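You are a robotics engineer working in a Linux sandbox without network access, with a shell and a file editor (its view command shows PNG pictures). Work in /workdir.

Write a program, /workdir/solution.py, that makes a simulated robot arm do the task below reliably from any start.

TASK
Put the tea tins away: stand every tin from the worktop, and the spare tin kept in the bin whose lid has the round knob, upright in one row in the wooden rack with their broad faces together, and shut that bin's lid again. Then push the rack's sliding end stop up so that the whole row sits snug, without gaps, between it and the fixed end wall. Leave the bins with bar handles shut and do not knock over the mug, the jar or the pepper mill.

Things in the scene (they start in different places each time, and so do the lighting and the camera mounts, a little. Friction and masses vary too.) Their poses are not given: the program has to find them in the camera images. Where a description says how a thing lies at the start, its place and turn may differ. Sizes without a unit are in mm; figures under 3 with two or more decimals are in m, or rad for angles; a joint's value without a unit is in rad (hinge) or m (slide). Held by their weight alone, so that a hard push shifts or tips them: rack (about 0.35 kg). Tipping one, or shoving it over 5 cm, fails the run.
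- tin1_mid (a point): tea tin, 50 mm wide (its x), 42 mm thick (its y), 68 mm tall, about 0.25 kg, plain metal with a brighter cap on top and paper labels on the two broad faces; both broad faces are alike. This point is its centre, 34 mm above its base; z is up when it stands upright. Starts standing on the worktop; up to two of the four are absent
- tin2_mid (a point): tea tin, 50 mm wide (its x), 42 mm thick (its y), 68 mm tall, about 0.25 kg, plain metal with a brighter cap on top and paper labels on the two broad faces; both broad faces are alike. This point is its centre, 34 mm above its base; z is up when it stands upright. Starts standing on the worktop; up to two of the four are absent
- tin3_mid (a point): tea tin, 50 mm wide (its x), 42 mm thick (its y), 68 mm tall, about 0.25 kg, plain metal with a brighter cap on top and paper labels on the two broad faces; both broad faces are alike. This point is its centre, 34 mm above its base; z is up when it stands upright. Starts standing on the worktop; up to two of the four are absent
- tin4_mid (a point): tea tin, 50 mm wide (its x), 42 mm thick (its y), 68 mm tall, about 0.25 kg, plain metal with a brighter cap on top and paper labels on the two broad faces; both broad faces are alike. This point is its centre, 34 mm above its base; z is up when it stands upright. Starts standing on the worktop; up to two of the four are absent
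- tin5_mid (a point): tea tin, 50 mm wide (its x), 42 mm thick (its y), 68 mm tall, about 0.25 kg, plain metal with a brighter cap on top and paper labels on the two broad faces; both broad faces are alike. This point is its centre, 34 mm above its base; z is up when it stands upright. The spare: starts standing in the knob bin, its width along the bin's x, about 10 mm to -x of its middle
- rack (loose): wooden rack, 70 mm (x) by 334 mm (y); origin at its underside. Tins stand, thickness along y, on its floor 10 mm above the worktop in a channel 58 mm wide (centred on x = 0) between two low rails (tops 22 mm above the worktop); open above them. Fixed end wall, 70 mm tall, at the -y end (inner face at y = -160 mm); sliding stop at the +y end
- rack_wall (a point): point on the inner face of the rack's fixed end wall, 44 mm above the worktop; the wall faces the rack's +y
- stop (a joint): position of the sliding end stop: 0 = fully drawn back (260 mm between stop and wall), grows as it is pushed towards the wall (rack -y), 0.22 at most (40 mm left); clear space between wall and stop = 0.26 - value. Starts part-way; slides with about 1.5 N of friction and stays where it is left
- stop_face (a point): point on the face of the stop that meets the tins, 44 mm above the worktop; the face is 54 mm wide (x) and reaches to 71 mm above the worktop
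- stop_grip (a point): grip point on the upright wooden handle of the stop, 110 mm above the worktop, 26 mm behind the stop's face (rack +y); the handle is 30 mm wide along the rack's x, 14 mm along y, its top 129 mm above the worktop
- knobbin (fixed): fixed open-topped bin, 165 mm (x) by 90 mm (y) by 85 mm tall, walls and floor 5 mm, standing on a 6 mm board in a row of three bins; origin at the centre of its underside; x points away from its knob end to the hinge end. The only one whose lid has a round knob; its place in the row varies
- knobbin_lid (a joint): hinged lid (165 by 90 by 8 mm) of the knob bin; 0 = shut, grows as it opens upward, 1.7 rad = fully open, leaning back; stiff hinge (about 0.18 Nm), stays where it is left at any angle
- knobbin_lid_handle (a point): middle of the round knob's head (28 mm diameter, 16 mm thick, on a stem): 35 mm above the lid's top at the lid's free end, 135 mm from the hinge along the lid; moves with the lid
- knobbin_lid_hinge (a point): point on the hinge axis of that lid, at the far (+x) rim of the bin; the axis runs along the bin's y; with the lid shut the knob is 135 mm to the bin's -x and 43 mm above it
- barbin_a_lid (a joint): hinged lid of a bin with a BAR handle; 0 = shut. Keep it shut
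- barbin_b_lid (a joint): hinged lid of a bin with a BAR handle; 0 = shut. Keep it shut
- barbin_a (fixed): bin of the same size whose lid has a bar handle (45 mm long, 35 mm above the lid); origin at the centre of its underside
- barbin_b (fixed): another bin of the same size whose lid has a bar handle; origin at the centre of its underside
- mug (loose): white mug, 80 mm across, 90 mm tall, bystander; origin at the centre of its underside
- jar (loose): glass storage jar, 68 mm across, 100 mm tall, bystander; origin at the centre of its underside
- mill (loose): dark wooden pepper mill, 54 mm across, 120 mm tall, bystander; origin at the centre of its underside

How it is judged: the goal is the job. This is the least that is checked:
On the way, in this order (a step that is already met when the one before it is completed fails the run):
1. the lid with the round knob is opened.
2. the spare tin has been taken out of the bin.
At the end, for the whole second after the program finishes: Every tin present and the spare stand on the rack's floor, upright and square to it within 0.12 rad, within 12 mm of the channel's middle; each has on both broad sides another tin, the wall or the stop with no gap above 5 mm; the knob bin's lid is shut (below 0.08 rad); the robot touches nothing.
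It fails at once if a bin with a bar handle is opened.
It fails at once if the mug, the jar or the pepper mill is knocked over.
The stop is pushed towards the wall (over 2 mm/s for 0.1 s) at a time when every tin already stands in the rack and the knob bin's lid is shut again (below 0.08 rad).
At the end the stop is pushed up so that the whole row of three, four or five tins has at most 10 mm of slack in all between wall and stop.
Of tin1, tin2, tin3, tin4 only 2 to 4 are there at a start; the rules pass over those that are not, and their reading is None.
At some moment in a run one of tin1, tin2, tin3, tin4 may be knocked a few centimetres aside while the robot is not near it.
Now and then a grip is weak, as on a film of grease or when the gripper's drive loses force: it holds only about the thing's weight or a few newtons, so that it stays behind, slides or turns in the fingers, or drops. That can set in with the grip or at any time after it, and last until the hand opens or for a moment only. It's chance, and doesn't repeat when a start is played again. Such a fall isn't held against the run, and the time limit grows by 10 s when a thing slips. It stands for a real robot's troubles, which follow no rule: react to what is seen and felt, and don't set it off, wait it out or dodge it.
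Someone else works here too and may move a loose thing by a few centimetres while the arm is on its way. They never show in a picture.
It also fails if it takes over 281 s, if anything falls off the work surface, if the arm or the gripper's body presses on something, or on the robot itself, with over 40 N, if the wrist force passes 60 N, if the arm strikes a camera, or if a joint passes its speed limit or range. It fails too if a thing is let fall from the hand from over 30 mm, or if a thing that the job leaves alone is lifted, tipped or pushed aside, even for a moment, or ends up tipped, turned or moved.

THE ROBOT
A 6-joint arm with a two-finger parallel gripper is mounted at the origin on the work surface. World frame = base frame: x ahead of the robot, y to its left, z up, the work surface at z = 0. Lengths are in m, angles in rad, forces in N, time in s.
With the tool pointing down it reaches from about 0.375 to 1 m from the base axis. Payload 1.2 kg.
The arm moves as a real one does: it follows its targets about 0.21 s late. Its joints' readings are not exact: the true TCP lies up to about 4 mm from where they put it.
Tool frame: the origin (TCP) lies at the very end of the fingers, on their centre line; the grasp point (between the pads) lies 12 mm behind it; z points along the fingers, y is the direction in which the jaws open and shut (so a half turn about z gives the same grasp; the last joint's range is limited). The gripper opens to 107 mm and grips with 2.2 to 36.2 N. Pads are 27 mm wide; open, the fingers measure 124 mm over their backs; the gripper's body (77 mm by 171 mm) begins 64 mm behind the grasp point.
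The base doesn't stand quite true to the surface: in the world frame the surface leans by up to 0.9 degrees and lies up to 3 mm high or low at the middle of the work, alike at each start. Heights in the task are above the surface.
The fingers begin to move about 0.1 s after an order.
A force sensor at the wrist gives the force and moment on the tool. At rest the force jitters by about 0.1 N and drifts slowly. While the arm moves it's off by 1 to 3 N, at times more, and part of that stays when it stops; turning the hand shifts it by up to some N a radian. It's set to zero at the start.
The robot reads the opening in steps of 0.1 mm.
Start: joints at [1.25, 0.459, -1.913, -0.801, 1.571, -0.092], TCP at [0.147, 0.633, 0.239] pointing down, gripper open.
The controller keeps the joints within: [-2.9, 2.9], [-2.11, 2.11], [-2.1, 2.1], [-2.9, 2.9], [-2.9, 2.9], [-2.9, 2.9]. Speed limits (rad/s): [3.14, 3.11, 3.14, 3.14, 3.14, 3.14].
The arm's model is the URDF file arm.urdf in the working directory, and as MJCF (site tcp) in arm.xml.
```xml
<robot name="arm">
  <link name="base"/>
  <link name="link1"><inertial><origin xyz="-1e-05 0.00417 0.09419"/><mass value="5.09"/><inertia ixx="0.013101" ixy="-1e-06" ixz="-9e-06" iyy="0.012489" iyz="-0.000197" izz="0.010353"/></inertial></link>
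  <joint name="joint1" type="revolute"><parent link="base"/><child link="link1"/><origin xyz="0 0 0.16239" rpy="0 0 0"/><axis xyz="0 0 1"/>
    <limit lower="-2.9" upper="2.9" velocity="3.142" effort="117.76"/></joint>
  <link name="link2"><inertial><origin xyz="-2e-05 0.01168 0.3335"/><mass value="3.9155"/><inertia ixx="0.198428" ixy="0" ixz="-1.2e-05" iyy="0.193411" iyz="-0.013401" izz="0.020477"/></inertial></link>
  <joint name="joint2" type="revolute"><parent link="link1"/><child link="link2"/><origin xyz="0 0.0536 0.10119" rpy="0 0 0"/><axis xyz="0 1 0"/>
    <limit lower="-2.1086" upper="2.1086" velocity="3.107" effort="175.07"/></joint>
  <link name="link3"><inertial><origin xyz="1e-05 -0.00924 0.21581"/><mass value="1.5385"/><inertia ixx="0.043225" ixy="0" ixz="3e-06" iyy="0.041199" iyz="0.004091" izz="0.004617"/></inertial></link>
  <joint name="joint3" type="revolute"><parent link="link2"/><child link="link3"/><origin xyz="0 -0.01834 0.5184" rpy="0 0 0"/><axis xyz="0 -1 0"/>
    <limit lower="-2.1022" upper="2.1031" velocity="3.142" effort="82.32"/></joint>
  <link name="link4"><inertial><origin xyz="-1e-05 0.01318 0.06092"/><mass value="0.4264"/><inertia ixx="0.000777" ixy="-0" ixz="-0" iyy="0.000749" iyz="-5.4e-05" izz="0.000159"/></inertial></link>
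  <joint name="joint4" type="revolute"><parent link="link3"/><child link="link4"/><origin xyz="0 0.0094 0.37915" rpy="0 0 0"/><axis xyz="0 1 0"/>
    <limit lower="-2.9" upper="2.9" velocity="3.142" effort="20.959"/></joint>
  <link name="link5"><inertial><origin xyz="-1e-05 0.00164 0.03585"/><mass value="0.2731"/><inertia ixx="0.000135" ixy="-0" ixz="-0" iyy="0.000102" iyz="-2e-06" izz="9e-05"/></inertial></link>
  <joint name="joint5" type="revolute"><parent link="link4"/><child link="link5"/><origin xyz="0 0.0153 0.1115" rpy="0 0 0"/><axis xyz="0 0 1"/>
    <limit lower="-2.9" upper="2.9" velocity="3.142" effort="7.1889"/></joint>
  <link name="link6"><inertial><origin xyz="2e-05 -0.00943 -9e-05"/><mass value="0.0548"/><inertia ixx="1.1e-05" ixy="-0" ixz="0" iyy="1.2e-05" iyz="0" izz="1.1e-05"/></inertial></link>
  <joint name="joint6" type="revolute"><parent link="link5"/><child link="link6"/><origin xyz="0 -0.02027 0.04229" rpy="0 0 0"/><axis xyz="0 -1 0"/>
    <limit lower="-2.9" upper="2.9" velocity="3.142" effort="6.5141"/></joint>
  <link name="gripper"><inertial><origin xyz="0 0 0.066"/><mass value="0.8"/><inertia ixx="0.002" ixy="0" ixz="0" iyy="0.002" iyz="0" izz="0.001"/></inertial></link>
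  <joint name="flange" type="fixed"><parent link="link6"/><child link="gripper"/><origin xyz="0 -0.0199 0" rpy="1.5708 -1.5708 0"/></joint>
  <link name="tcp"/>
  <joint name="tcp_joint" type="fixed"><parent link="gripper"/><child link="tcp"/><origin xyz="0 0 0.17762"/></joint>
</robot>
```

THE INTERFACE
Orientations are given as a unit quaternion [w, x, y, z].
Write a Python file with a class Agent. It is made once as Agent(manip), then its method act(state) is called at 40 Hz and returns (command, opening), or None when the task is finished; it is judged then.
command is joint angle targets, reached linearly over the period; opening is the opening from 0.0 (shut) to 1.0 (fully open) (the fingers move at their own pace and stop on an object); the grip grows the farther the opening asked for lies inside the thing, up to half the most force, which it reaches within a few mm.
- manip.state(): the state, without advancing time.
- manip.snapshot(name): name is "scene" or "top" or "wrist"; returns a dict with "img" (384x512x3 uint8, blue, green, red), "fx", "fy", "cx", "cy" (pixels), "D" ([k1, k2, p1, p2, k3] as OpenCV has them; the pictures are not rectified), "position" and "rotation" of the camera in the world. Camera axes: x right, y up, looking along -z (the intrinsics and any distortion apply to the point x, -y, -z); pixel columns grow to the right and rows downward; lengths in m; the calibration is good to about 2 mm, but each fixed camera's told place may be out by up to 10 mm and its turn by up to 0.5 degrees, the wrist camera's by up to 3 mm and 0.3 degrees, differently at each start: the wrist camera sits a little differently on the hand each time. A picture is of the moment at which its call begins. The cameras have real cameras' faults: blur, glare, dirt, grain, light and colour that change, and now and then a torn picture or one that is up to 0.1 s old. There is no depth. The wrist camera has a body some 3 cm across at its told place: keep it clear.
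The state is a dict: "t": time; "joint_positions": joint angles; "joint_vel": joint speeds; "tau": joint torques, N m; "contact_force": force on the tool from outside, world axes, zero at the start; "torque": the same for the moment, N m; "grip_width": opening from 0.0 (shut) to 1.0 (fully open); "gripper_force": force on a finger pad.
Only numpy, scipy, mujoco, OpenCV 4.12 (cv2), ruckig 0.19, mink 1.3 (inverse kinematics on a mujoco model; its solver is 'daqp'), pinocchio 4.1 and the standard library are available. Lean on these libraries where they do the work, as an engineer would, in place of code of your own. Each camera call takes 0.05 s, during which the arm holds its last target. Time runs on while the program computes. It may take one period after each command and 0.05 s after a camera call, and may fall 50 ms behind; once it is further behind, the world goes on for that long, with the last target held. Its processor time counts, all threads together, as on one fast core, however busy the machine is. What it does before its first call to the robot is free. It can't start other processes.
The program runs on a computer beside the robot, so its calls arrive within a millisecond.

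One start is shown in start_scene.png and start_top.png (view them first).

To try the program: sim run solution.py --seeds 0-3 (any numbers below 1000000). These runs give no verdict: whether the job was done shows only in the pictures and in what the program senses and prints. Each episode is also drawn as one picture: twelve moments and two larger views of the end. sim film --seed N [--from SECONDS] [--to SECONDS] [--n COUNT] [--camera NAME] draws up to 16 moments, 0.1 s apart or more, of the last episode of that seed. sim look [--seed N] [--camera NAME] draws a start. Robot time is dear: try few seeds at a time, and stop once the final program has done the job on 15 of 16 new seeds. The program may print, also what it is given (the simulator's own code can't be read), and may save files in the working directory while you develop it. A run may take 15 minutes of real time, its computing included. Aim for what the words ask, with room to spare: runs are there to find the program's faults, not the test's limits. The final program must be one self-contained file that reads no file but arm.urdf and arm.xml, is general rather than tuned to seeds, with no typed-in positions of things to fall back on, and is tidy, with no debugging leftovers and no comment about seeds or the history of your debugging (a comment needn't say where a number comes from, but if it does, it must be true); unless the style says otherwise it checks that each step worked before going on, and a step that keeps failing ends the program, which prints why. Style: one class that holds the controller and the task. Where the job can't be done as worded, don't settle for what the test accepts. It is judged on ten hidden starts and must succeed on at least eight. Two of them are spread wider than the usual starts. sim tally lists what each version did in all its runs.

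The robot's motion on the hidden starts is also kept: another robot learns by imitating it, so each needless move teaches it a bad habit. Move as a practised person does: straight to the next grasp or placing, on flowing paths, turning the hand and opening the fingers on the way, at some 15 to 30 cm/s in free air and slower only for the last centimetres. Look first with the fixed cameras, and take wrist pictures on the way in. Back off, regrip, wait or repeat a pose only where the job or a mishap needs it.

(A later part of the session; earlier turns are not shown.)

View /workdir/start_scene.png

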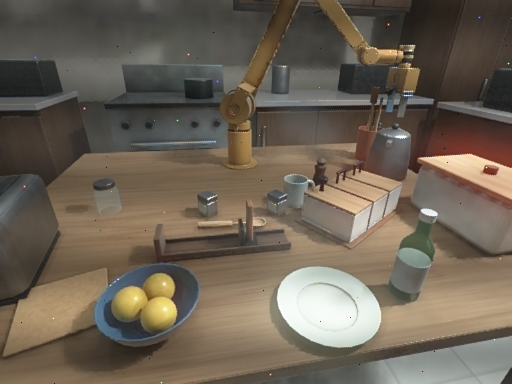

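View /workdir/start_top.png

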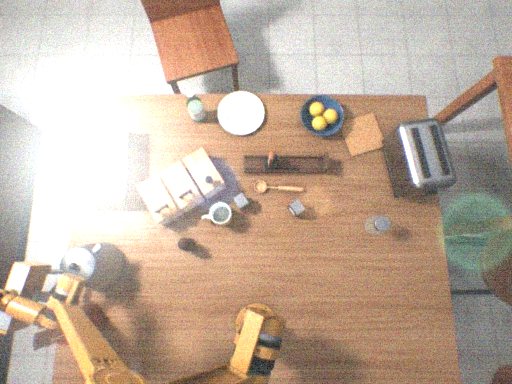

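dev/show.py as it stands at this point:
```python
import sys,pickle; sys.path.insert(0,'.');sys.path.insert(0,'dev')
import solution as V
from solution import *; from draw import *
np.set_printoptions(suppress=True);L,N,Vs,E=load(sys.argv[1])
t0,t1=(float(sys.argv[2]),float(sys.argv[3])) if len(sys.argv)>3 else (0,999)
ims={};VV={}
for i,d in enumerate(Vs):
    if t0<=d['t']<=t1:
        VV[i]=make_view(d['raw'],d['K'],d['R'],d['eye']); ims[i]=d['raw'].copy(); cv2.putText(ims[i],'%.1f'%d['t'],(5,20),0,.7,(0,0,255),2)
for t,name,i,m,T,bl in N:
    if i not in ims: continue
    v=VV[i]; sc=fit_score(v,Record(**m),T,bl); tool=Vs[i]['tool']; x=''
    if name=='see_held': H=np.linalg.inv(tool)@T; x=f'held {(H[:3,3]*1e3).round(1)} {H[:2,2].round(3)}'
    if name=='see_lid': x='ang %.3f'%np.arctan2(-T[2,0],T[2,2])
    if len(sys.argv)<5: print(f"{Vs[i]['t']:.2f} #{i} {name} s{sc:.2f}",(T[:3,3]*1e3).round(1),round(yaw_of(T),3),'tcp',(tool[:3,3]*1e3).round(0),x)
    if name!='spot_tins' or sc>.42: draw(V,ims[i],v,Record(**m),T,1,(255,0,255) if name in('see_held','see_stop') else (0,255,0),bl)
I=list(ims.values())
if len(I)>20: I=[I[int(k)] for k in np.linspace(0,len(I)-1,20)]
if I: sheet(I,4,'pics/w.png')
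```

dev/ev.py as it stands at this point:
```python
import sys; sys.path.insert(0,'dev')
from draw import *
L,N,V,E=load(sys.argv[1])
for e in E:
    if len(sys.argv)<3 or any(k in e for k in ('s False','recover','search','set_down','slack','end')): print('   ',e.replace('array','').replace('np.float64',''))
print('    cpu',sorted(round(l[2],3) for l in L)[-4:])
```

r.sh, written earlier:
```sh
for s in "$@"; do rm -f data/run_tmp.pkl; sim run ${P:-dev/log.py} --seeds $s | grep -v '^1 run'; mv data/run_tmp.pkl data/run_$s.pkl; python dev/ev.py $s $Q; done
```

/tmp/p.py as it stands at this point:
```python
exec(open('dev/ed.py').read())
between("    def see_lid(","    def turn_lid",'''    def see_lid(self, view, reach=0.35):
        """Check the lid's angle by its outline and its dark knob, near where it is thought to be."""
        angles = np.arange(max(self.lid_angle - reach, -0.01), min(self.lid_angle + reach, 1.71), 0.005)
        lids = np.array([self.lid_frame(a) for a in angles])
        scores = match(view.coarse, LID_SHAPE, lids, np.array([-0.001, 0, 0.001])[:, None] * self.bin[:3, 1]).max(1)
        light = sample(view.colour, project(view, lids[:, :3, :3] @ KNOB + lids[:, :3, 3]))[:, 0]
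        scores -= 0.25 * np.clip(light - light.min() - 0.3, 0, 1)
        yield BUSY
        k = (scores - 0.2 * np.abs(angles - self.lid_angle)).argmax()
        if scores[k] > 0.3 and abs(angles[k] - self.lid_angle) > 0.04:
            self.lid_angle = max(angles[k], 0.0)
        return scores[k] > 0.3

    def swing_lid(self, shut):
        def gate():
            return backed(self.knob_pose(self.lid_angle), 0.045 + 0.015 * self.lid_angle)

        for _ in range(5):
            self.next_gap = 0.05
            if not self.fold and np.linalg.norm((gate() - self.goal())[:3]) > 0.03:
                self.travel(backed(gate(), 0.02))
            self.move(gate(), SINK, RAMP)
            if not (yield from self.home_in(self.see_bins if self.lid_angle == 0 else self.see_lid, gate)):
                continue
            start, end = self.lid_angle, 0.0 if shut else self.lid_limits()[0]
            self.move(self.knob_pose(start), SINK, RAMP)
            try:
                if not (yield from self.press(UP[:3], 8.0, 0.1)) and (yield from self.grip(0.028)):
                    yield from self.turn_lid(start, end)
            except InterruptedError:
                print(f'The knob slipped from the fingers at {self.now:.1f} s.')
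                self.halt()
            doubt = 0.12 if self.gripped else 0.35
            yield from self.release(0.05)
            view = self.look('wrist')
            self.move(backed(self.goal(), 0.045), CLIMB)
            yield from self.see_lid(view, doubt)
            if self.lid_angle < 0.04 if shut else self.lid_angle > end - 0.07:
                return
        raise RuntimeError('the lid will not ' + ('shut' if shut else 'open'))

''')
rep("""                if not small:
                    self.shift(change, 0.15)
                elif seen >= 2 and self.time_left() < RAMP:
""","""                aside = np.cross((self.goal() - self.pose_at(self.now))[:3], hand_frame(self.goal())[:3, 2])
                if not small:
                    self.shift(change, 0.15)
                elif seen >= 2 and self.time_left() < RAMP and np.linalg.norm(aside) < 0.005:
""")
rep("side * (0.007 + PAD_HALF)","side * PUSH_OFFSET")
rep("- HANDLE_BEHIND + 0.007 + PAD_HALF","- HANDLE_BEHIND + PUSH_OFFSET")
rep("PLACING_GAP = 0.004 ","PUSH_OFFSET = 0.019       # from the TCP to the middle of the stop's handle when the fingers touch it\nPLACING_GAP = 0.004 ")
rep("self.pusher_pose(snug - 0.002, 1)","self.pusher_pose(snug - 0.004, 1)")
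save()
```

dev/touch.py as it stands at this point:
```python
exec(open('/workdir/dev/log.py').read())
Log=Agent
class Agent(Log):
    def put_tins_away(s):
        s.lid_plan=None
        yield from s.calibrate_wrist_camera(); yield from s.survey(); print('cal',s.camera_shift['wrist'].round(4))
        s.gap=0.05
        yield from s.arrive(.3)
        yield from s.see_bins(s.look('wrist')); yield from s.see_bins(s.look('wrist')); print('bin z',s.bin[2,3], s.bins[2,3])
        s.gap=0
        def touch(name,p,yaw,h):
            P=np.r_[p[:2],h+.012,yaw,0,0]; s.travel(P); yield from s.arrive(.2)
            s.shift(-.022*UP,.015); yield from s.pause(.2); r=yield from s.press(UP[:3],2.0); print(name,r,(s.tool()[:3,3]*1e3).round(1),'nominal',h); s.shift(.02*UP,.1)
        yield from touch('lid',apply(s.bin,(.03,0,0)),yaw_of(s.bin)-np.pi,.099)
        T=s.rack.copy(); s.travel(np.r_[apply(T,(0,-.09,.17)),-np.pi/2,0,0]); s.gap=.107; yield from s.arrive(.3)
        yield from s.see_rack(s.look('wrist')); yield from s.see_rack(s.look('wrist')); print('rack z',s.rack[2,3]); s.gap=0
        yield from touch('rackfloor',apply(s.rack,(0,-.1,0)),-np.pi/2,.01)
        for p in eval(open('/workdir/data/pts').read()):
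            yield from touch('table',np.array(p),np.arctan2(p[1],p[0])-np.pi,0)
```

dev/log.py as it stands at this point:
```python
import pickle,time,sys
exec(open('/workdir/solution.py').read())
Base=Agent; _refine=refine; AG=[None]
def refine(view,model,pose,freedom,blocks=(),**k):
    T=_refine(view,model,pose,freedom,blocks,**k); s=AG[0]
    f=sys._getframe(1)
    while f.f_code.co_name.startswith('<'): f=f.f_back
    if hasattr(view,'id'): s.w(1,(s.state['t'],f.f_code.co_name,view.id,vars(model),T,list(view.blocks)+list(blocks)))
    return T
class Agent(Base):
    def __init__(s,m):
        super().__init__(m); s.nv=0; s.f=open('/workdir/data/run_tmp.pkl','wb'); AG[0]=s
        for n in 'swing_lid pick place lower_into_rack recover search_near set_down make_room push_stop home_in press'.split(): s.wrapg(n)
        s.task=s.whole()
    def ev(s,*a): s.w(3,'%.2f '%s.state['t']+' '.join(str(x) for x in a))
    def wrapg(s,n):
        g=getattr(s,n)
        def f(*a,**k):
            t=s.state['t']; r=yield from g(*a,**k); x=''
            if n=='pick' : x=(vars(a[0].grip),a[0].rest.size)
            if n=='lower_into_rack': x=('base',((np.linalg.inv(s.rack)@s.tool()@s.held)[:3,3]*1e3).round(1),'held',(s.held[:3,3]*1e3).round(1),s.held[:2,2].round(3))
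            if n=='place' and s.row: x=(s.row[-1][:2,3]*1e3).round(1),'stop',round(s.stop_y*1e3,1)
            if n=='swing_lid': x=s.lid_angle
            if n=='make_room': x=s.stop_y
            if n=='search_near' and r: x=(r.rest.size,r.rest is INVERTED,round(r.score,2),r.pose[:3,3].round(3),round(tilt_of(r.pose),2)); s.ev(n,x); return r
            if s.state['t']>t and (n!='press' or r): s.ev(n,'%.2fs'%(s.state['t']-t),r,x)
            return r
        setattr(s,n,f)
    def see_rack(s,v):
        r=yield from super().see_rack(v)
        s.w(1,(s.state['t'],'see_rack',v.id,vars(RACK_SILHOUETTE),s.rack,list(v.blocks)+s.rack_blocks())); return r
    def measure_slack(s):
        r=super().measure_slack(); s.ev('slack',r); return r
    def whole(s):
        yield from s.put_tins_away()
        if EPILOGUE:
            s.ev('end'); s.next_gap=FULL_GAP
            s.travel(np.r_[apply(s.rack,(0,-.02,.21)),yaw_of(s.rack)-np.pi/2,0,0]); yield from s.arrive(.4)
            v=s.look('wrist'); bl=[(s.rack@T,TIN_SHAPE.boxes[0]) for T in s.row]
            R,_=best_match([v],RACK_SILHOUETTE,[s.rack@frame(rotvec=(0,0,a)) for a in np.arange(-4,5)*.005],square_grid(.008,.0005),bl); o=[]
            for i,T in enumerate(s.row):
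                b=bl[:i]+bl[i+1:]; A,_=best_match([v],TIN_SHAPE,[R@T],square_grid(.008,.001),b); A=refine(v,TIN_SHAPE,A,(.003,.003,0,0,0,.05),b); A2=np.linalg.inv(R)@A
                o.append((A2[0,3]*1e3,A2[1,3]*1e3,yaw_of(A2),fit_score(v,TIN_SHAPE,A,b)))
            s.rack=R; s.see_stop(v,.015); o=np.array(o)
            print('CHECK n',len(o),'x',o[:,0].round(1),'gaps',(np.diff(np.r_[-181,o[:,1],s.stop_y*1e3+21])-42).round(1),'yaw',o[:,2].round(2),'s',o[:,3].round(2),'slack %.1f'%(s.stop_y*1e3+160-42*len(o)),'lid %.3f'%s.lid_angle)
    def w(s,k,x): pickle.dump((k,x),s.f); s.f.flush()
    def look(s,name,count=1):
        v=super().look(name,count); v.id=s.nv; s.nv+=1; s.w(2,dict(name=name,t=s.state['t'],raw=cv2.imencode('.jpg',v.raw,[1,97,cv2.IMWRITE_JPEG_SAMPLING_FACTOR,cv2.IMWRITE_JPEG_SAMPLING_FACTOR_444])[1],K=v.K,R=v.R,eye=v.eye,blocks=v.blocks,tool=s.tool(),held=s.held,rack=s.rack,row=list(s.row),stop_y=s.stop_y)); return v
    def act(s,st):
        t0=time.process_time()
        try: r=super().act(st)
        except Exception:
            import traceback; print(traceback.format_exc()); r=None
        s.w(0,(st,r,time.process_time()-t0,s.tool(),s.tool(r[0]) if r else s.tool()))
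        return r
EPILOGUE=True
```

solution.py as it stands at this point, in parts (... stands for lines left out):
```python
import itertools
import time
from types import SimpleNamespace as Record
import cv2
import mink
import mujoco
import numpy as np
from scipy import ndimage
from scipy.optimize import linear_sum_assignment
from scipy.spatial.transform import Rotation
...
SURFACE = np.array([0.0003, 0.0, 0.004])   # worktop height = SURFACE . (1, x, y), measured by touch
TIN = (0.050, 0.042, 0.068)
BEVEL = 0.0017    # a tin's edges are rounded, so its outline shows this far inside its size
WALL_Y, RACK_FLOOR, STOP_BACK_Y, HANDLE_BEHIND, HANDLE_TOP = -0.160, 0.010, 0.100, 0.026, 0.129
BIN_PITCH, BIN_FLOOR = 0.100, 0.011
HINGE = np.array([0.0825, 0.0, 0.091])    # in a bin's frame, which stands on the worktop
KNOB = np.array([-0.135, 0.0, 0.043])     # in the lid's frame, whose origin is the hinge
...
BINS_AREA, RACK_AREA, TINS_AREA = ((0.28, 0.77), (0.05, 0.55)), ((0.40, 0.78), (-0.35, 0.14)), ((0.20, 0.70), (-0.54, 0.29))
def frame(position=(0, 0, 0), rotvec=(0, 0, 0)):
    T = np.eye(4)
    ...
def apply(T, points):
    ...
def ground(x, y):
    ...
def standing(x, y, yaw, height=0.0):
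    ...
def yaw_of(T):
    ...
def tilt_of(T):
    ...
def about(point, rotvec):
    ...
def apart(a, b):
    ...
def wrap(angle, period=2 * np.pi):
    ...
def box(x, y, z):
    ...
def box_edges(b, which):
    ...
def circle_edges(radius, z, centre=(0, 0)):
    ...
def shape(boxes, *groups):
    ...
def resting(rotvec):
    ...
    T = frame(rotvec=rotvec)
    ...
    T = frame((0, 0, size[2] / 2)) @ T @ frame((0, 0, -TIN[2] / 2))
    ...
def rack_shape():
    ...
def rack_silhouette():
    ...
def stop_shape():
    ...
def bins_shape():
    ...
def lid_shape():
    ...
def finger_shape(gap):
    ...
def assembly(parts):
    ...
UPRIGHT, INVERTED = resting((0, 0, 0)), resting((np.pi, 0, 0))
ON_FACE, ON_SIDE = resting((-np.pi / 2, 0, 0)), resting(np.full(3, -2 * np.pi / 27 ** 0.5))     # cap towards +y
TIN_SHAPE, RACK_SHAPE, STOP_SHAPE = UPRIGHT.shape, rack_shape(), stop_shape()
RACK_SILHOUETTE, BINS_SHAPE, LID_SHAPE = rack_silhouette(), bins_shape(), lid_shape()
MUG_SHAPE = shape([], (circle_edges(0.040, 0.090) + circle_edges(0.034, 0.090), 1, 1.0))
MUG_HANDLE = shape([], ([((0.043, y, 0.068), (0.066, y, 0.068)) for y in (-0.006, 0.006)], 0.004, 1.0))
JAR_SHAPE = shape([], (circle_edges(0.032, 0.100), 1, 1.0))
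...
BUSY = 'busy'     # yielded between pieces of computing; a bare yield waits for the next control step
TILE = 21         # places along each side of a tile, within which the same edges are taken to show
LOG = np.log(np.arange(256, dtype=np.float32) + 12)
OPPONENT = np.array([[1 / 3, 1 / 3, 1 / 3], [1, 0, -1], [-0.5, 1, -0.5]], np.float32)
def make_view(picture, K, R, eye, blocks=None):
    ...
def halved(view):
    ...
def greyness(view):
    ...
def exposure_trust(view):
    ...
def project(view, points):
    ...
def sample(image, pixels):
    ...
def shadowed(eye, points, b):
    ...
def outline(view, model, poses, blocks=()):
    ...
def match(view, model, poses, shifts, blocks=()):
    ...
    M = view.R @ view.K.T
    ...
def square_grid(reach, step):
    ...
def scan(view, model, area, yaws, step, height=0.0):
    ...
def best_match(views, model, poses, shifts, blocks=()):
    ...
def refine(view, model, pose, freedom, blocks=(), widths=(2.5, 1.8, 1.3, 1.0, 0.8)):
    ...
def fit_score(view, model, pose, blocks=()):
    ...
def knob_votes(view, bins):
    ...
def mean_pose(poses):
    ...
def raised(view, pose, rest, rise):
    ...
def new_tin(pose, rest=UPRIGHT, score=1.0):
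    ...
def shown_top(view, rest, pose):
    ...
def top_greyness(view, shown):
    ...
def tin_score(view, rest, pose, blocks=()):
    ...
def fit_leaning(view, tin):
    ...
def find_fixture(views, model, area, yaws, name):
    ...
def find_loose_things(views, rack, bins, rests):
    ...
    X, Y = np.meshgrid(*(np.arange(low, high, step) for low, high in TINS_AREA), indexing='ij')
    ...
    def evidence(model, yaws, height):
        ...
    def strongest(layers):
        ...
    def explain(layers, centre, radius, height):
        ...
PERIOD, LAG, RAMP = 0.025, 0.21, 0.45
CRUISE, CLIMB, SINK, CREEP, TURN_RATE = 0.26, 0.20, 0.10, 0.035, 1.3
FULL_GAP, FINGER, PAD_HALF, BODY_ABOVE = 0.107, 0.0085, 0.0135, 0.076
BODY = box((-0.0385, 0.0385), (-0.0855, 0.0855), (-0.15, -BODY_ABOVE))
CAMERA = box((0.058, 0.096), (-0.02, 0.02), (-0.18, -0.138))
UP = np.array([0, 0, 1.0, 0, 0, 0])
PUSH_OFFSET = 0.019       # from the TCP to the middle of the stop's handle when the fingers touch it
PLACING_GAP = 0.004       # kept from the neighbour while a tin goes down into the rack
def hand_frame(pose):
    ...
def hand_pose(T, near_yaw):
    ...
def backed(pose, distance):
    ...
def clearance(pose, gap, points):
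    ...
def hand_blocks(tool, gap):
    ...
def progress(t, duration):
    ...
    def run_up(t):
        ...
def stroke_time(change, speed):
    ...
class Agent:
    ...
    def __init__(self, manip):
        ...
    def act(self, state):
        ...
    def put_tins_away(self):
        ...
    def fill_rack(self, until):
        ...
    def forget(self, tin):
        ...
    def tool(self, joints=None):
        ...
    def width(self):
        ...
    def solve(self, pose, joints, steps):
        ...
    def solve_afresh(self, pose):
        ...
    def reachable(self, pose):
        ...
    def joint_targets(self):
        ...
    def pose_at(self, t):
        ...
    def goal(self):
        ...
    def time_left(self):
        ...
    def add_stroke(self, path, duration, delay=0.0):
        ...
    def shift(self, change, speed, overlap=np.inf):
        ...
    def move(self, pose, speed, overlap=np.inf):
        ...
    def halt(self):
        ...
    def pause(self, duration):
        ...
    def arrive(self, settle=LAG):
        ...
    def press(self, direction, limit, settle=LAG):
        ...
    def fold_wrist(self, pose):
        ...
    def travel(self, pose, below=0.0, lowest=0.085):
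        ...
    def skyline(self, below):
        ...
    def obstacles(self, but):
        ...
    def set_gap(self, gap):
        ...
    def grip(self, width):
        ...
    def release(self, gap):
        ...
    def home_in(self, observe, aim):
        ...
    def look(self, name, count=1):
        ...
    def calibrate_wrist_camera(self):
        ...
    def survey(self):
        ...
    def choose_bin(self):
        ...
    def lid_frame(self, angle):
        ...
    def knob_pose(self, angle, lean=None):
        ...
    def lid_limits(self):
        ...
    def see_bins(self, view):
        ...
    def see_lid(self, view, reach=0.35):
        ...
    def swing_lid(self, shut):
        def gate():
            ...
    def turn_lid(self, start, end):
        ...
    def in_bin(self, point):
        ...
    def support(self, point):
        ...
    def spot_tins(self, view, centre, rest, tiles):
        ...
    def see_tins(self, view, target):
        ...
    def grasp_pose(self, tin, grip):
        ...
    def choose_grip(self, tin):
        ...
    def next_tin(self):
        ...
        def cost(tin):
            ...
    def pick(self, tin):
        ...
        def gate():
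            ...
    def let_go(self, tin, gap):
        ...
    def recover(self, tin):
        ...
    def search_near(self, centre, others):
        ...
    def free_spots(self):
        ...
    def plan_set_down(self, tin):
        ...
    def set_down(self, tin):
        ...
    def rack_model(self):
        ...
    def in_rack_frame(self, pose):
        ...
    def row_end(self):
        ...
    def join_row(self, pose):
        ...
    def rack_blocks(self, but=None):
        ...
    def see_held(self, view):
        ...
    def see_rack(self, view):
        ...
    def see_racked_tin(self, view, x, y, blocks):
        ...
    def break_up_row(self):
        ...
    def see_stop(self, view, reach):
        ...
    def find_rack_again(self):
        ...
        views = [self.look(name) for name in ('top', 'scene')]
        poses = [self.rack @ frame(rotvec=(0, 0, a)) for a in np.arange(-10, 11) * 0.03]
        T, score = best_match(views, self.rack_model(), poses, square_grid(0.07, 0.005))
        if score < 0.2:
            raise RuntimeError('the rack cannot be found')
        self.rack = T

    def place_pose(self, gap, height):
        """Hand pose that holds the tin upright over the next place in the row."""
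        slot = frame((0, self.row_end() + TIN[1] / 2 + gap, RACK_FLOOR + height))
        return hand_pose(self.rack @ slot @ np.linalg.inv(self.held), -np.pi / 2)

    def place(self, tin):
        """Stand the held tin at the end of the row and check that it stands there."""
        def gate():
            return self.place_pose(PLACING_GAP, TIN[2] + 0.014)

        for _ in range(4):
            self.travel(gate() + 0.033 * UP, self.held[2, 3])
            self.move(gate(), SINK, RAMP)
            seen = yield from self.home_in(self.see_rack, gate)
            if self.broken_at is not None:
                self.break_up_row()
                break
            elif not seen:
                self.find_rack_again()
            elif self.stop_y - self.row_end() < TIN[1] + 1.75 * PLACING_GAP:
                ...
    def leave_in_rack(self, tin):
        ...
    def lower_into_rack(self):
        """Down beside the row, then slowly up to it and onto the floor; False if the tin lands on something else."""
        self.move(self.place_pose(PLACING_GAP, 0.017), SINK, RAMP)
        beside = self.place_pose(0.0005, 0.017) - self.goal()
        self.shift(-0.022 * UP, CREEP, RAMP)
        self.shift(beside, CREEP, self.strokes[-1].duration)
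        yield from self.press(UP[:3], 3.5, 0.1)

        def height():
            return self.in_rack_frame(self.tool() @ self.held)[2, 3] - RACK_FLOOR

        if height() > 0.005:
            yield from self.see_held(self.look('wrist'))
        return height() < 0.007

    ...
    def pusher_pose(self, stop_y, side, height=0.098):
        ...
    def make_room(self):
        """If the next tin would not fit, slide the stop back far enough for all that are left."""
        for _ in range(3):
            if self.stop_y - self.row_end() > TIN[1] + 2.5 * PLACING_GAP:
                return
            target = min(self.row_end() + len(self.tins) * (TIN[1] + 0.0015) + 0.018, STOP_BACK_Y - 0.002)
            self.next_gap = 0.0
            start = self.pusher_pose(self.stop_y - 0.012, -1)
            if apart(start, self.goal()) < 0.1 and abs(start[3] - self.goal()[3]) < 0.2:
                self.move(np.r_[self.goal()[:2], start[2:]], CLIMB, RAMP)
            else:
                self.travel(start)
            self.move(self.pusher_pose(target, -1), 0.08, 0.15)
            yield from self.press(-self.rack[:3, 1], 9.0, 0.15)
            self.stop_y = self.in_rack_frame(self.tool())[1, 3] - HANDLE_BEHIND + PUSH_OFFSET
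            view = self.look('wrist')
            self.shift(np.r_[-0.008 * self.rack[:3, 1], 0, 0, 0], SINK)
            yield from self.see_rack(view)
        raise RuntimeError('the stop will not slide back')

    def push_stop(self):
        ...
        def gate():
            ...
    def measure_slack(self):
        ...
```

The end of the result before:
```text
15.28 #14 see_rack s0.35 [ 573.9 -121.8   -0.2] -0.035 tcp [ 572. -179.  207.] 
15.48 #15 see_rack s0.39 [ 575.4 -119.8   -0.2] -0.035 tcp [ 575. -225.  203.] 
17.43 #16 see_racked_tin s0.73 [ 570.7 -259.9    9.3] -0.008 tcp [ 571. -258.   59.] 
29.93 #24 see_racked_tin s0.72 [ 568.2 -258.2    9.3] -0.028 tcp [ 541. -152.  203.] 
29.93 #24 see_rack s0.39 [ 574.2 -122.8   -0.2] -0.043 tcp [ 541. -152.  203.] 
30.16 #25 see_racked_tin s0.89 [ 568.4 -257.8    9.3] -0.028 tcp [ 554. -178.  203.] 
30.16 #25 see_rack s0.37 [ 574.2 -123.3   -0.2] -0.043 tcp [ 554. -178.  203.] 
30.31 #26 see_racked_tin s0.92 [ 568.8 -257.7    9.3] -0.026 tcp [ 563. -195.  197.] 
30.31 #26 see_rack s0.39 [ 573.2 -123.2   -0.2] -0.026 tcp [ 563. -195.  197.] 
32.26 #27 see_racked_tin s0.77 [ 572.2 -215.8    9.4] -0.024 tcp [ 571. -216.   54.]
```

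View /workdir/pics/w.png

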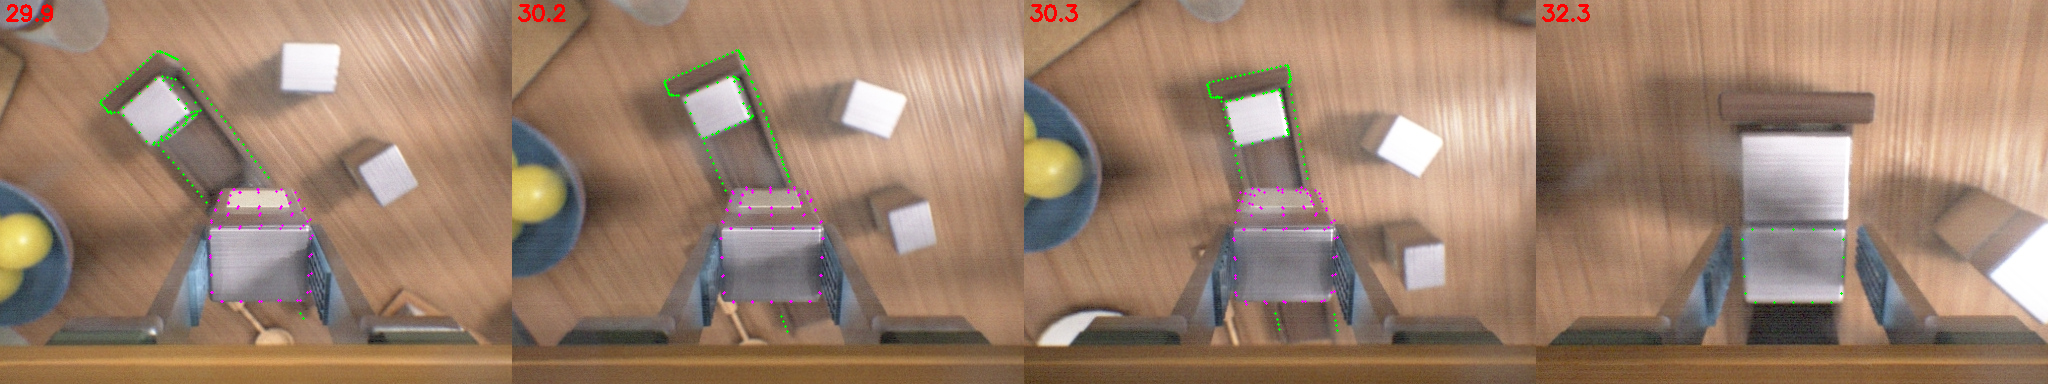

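```bash
cd /workdir; export OPENBLAS_NUM_THREADS=1; cat > /tmp/p.py <<'E'
exec(open('dev/ed.py').read())
rep('''    def place_pose(self, gap, height):
        """Hand pose that holds the tin upright over the next place in the row."""
''','''    def room_to_spare(self):
        return self.stop_y - self.row_end() - TIN[1]

    def place_pose(self, height, gap=None):
        """Hand pose that holds the tin upright over the next place in the row, by default clear of both ends."""
        gap = min(PLACING_GAP, self.room_to_spare() / 2) if gap is None else gap
''')
rep("self.place_pose(PLACING_GAP, TIN[2] + 0.014)","self.place_pose(TIN[2] + 0.014)")
rep("self.stop_y - self.row_end() < TIN[1] + 1.75 * PLACING_GAP","self.room_to_spare() < 0.008")
rep("self.place_pose(PLACING_GAP, 0.017)","self.place_pose(0.017)")
rep("self.place_pose(0.0005, 0.017)","self.place_pose(0.017, 0.0005)")
rep("self.stop_y - self.row_end() > TIN[1] + 2.5 * PLACING_GAP","self.room_to_spare() > 0.012")
rep("PLACING_GAP = 0.004","PLACING_GAP = 0.007")
save()
s=open('dev/log.py').read()
s=s.replace("(0,-.02,.21)","(0,-.05,.22)")
open('dev/log.py','w').write(s)
E
python /tmp/p.py; Q=1 bash dev/r.sh 1 8 11 18 | cut -c1-200
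```

```text
seed 1: ran (89.05 s, 0.15 s of it while the program computed)
  peaks (forces smoothed over 0.04 s; joint_speed as a share of its limit): {'wrist_N': 34.29, 'joint_speed': 0.46}; upsets: ['tin3 knocked at 41.4 s']
  printed:
    The row was found disturbed at 48.4 s.
    Done: 5 tins stand snug in the rack and the lid is shut.
    CHECK n 5 x [-0.7  1.4 -1.2 -1.  -0.6] gaps [ 1.2  1.2  0.5 -0.4  0.2 -1.2] yaw [-0.   -0.03 -0.   -0.    0.01] s [0.94 0.96 0.96 0.95 0.93] slack 1.6 lid 0.000
seed 1 drawn, picture: /workdir/pics/film_67_1.png
    43.90 lower_into_rack 0.67s False ('base', ([ 0.6, -6.1, 76.4]), 'held', ([ 0.1, -0.4, 45.9]), ([-0.004, -0.008]))
    45.95 lower_into_rack 0.70s False ('base', ([-0.6, -7. , 73.6]), 'held', ([-0.8, -0.1, 45.5]), ([-0.008, -0.003]))
    48.40 home_in 2.45s False 
    52.17 set_down 3.77s None 
    54.83 search_near (([0.05 , 0.042, 0.068]), False, np.float32(0.81), ([ 0.647, -0.119,  0.01 ]), (0.0))
    54.83 recover 2.65s None 
    56.92 search_near (([0.05 , 0.042, 0.068]), False, np.float32(0.88), ([ 0.368, -0.155, -0.   ]), (0.0))
    56.92 recover 2.10s None 
    86.25 slack -0.0010000000000000009
    86.25 end
    cpu [0.043, 0.043, 0.053, 0.087]
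seed 8: ran (56.9 s, 0.1 s of it while the program computed)
  peaks (forces smoothed over 0.04 s; joint_speed as a share of its limit): {'wrist_N': 13.16, 'joint_speed': 0.48}; upsets: ['tin4 knocked at 16.1 s', 'tin1 was moved 16 mm at 16.9 s']
  printed:
    Done: 4 tins stand snug in the rack and the lid is shut.
    CHECK n 4 x [-0.3 -0.5 -1.4  0.5] gaps [ 2.2  1.  -0.1  0.2 -1.8] yaw [-0.   -0.    0.   -0.01] s [0.97 0.98 0.97 0.97] slack 1.5 lid 0.000
seed 8 drawn, picture: /workdir/pics/film_68_8.png
    54.25 slack 0.0
    54.25 end
    cpu [0.04, 0.044, 0.051, 0.09]
seed 11: ran (67.53 s, 0.21 s of it while the program computed)
  peaks (forces smoothed over 0.04 s; joint_speed as a share of its limit): {'wrist_N': 11.94, 'joint_speed': 0.42}; upsets: ['tin3 knocked at 24.0 s']
  printed:
    A tin slipped from the fingers at 53.5 s.
    Done: 5 tins stand snug in the rack and the lid is shut.
    CHECK n 5 x [-0.8 -1.1 -1.7 -0.5 -0.9] gaps [ 1.7  1.2 -0.1 -0.2  0.3 -4.3] yaw [ 0.   -0.   -0.   -0.01 -0.  ] s [0.96 0.96 0.95 0.94 0.94] slack -1.4 lid 0.000
seed 11 drawn, picture: /workdir/pics/film_69_11.png
    54.41 search_near (([0.05 , 0.042, 0.068]), False, np.float32(0.89), ([ 0.341, -0.288, -0.001]), (0.0))
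    54.41 recover 0.88s None 
    64.73 slack 0.000999999999999987
    64.73 end
    cpu [0.041, 0.044, 0.052, 0.09]
seed 18: ran (65.69 s, 0.17 s of it while the program computed)
  peaks (forces smoothed over 0.04 s; joint_speed as a share of its limit): {'wrist_N': 10.43, 'joint_speed': 0.51}; upsets: ['tin3 knocked at 8.0 s', 'tin1 was moved 35 mm at 28.2 s']
  printed:
    A tin slipped from the fingers at 30.9 s.
    A tin slipped from the fingers at 51.2 s.
    Done: 4 tins stand snug in the rack and the lid is shut.
    CHECK n 4 x [-0.5 -1.1 -2.3  0.2] gaps [ 1.8  0.7 -0.1 -0.2 -1.2] yaw [ 0.01 -0.   -0.    0.  ] s [0.97 0.97 0.95 0.94] slack 0.9 lid 0.000
seed 18 drawn, picture: /workdir/pics/film_70_18.png
    31.72 search_near (([0.05 , 0.042, 0.068]), False, np.float32(0.88), ([ 0.484, -0.067,  0.   ]), (0.0))
    31.72 recover 0.85s None 
    52.04 search_near (([0.05 , 0.042, 0.068]), False, np.float32(0.81), ([ 0.482, -0.298, -0.001]), (0.0))
    52.04 recover 0.85s None 
    63.04 slack -0.0010000000000000286
    63.04 end
    cpu [0.041, 0.041, 0.076, 0.086]
```

```bash
cd /workdir; export OPENBLAS_NUM_THREADS=1; python dev/show.py 1 42 57 | grep -v -E 'held|spot' | head -60; python dev/ev.py 1 | cut -c1-120 | sed -n 20,60p
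```

View /workdir/pics/w.png

```text
42.62 #33 see_racked_tin s0.72 [ 660.4 -244.9    9.3] 0.084 tcp [ 578. -150.  192.] 
42.62 #33 see_racked_tin s0.70 [ 659.  -200.9    9.5] 0.075 tcp [ 578. -150.  192.] 
42.62 #33 see_racked_tin s0.41 [ 646.6 -160.7    9.7] 0.098 tcp [ 578. -150.  192.] 
42.62 #33 see_rack s0.39 [ 648.5 -106.1   -0.1] 0.094 tcp [ 578. -150.  192.] 
42.83 #34 see_racked_tin s0.87 [ 661.2 -243.4    9.3] 0.094 tcp [ 617. -128.  190.] 
42.83 #34 see_racked_tin s0.87 [ 659.1 -200.2    9.5] 0.082 tcp [ 617. -128.  190.] 
42.83 #34 see_racked_tin s0.52 [ 645.6 -158.6    9.7] 0.092 tcp [ 617. -128.  190.] 
42.83 #34 see_rack s0.45 [ 647.6 -106.2   -0.1] 0.094 tcp [ 617. -128.  190.] 
42.98 #35 see_racked_tin s0.94 [ 661.2 -242.9    9.3] 0.108 tcp [ 638. -117.  180.] 
42.98 #35 see_racked_tin s0.94 [ 659.1 -200.2    9.5] 0.075 tcp [ 638. -117.  180.] 
42.98 #35 see_racked_tin s0.71 [ 650.6 -161.8    9.7] 0.099 tcp [ 638. -117.  180.] 
42.98 #35 see_rack s0.53 [ 648.5 -106.6   -0.1] 0.102 tcp [ 638. -117.  180.] 
43.12 #36 see_racked_tin s0.88 [ 661.2 -242.8    9.3] 0.101 tcp [ 645. -112.  162.] 
43.12 #36 see_racked_tin s0.95 [ 659.3 -200.3    9.5] 0.071 tcp [ 645. -112.  162.] 
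43.12 #36 see_racked_tin s0.76 [ 652.5 -161.2    9.7] 0.101 tcp [ 645. -112.  162.] 
43.12 #36 see_rack s0.59 [ 648.1 -106.1   -0.1] 0.102 tcp [ 645. -112.  162.] 
43.90 #38 see_racked_tin s0.94 [ 659.6 -200.2    9.5] 0.072 tcp [ 649. -113.  122.] 
43.90 #38 see_racked_tin s0.51 [ 653.3 -161.2    9.7] 0.09 tcp [ 649. -113.  122.] 
43.90 #38 see_rack s0.60 [ 648.3 -105.6   -0.1] 0.102 tcp [ 649. -113.  122.] 
44.15 #39 see_racked_tin s0.93 [ 659.7 -200.3    9.5] 0.068 tcp [ 649. -113.  120.] 
44.15 #39 see_racked_tin s0.49 [ 653.1 -160.7    9.7] 0.09 tcp [ 649. -113.  120.] 
44.15 #39 see_rack s0.57 [ 648.2 -105.6   -0.1] 0.102 tcp [ 649. -113.  120.] 
44.40 #40 see_racked_tin s0.94 [ 659.6 -200.4    9.5] 0.068 tcp [ 647. -113.  123.] 
44.40 #40 see_racked_tin s0.54 [ 653.2 -160.7    9.7] 0.095 tcp [ 647. -113.  123.] 
44.40 #40 see_rack s0.54 [ 648.1 -105.6   -0.1] 0.102 tcp [ 647. -113.  123.] 
44.55 #41 see_racked_tin s0.71 [ 661.3 -242.7    9.3] 0.094 tcp [ 648. -113.  141.] 
44.55 #41 see_racked_tin s0.94 [ 659.5 -200.3    9.5] 0.07 tcp [ 648. -113.  141.] 
44.55 #41 see_racked_tin s0.62 [ 652.9 -160.7    9.7] 0.098 tcp [ 648. -113.  141.] 
44.55 #41 see_rack s0.63 [ 648.2 -105.6   -0.1] 0.102 tcp [ 648. -113.  141.] 
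44.70 #42 see_racked_tin s0.88 [ 661.5 -242.7    9.3] 0.104 tcp [ 648. -113.  155.] 
44.70 #42 see_racked_tin s0.95 [ 659.5 -200.2    9.5] 0.069 tcp [ 648. -113.  155.] 
44.70 #42 see_racked_tin s0.68 [ 653.  -161.7    9.7] 0.102 tcp [ 648. -113.  155.] 
44.70 #42 see_rack s0.62 [ 648.1 -105.6   -0.1] 0.102 tcp [ 648. -113.  155.] 
44.85 #43 see_racked_tin s0.88 [ 661.3 -242.8    9.3] 0.105 tcp [ 648. -113.  154.] 
44.85 #43 see_racked_tin s0.95 [ 659.5 -200.     9.5] 0.074 tcp [ 648. -113.  154.] 
44.85 #43 see_racked_tin s0.66 [ 653.  -161.6    9.7] 0.098 tcp [ 648. -113.  154.] 
44.85 #43 see_rack s0.61 [ 648.  -105.1   -0.1] 0.102 tcp [ 648. -113.  154.] 
45.00 #44 see_racked_tin s0.72 [ 661.3 -242.5    9.3] 0.099 tcp [ 648. -113.  144.] 
45.00 #44 see_racked_tin s0.95 [ 659.6 -200.1    9.5] 0.077 tcp [ 648. -113.  144.] 
45.00 #44 see_racked_tin s0.72 [ 653.  -161.9    9.7] 0.092 tcp [ 648. -113.  144.] 
45.00 #44 see_rack s0.64 [ 648.1 -105.1   -0.1] 0.102 tcp [ 648. -113.  144.] 
45.15 #45 see_racked_tin s0.72 [ 661.2 -242.8    9.3] 0.103 tcp [ 648. -113.  139.] 
45.15 #45 see_racked_tin s0.94 [ 659.6 -200.4    9.5] 0.07 tcp [ 648. -113.  139.] 
45.15 #45 see_racked_tin s0.72 [ 653.  -161.4    9.7] 0.1 tcp [ 648. -113.  139.] 
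45.15 #45 see_rack s0.63 [ 648.2 -104.6   -0.1] 0.102 tcp [ 648. -113.  139.] 
46.17 #47 see_racked_tin s0.94 [ 659.6 -200.4    9.5] 0.071 tcp [ 648. -113.  117.] 
46.17 #47 see_racked_tin s0.59 [ 653.6 -162.4    9.7] 0.087 tcp [ 648. -113.  117.] 
46.17 #47 see_rack s0.58 [ 648.3 -104.1   -0.1] 0.102 tcp [ 648. -113.  117.] 
46.42 #48 see_racked_tin s0.95 [ 659.6 -200.4    9.5] 0.071 tcp [ 647. -113.  131.] 
46.42 #48 see_racked_tin s0.72 [ 653.2 -161.9    9.7] 0.101 tcp [ 647. -113.  131.] 
46.42 #48 see_rack s0.62 [ 647.9 -104.2   -0.1] 0.102 tcp [ 647. -113.  131.] 
46.67 #49 see_racked_tin s0.94 [ 661.4 -242.7    9.3] 0.101 tcp [ 648. -113.  169.] 
46.67 #49 see_racked_tin s0.96 [ 659.5 -200.3    9.5] 0.073 tcp [ 648. -113.  169.] 
46.67 #49 see_racked_tin s0.61 [ 653.1 -160.8    9.7] 0.097 tcp [ 648. -113.  169.] 
46.67 #49 see_rack s0.57 [ 647.7 -103.2   -0.1] 0.102 tcp [ 648. -113.  169.] 
46.83 #50 see_racked_tin s0.93 [ 661.3 -242.5    9.3] 0.094 tcp [ 649. -114.  183.] 
46.83 #50 see_racked_tin s0.95 [ 659.6 -200.     9.5] 0.076 tcp [ 649. -114.  183.] 
46.83 #50 see_racked_tin s0.66 [ 653.1 -161.1    9.7] 0.096 tcp [ 649. -114.  183.] 
46.83 #50 see_rack s0.61 [ 647.8 -102.2   -0.1] 0.102 tcp [ 649. -114.  183.] 
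46.98 #51 see_racked_tin s0.88 [ 661.5 -242.7    9.3] 0.105 tcp [ 649. -114.  178.] 
    37.25 press 1.62s True 
    37.25 lower_into_rack 1.62s True ('base', ([  0. , -52.1,   9.7]), 'held', ([ 0.5, -0.3, 46.2]), ([ 0.001, -0.006]))
    37.50 place 3.38s None (([  0.3, -52.3]), 'stop', (28.0))
    39.58 home_in 2.08s True 
    40.80 pick 3.30s True ({'crosswise': False, 'width': 0.05, 'lean': 0.0, 'depth': 0.022, 'margin': 0.008, 'slide': 0}
    43.23 home_in 2.43s True 
    43.83 press 0.60s True 
    43.90 lower_into_rack 0.67s False ('base', ([ 0.6, -6.1, 76.4]), 'held', ([ 0.1, -0.4, 45.9]), ([-0.004, -0.008]))
    45.25 home_in 1.35s True 
    45.88 press 0.62s True 
    45.95 lower_into_rack 0.70s False ('base', ([-0.6, -7. , 73.6]), 'held', ([-0.8, -0.1, 45.5]), ([-0.008, -0.003]))
    48.40 home_in 2.45s False 
    51.67 press 0.97s True 
    52.17 set_down 3.77s None 
    52.17 place 11.38s None (([  1.8, -96.7]), 'stop', (28.0))
    54.83 search_near (([0.05 , 0.042, 0.068]), False, np.float32(0.81), ([ 0.647, -0.119,  0.01 ]), (0.0))
    54.83 recover 2.65s None 
    56.92 search_near (([0.05 , 0.042, 0.068]), False, np.float32(0.88), ([ 0.368, -0.155, -0.   ]), (0.0))
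    56.92 recover 2.10s None 
    58.58 home_in 1.65s True 
    59.80 pick 2.88s True ({'crosswise': False, 'width': 0.05, 'lean': 0.0, 'depth': 0.022, 'margin': 0.008, 'slide': 0}
    60.98 home_in 1.18s True 
    62.58 press 1.60s True 
    62.58 lower_into_rack 1.60s True ('base', ([  0. , -52.7,  10.2]), 'held', ([ 0.3, -0.4, 46.4]), ([ 0.001, -0.006]))
    62.83 place 3.03s None (([  0.3, -52.6]), 'stop', (27.7))
    64.70 home_in 1.88s True 
    65.92 pick 3.10s True ({'crosswise': False, 'width': 0.05, 'lean': 0.0, 'depth': 0.022, 'margin': 0.008, 'slide': 0}
    67.83 home_in 1.90s True 
    69.47 press 1.65s True 
    69.47 lower_into_rack 1.65s True ('base', ([ 0. , -9.1,  9.3]), 'held', ([ 0.5, -0.4, 46.2]), ([-0.001, -0.006]))
    69.72 place 3.80s None (([ 0.1, -9.4]), 'stop', (27.7))
    71.97 make_room 2.25s None 0.07336011811100847
    75.28 home_in 3.30s True 
    76.50 pick 4.53s True ({'crosswise': False, 'width': 0.05, 'lean': 0.0, 'depth': 0.022, 'margin': 0.008, 'slide': 0}
    79.62 home_in 3.12s True 
    81.22 press 1.60s True 
    81.22 lower_into_rack 1.60s True ('base', ([-0. , 33.3, 10.4]), 'held', ([-0.3, -0.5, 46. ]), ([-0.008, -0.004]))
    81.47 place 4.97s None (([ 0.3, 33.5]), 'stop', (73.4))
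    82.72 home_in 1.25s True 
    86.25 slack -0.0010000000000000009
    86.25 push_stop 4.78s True
```

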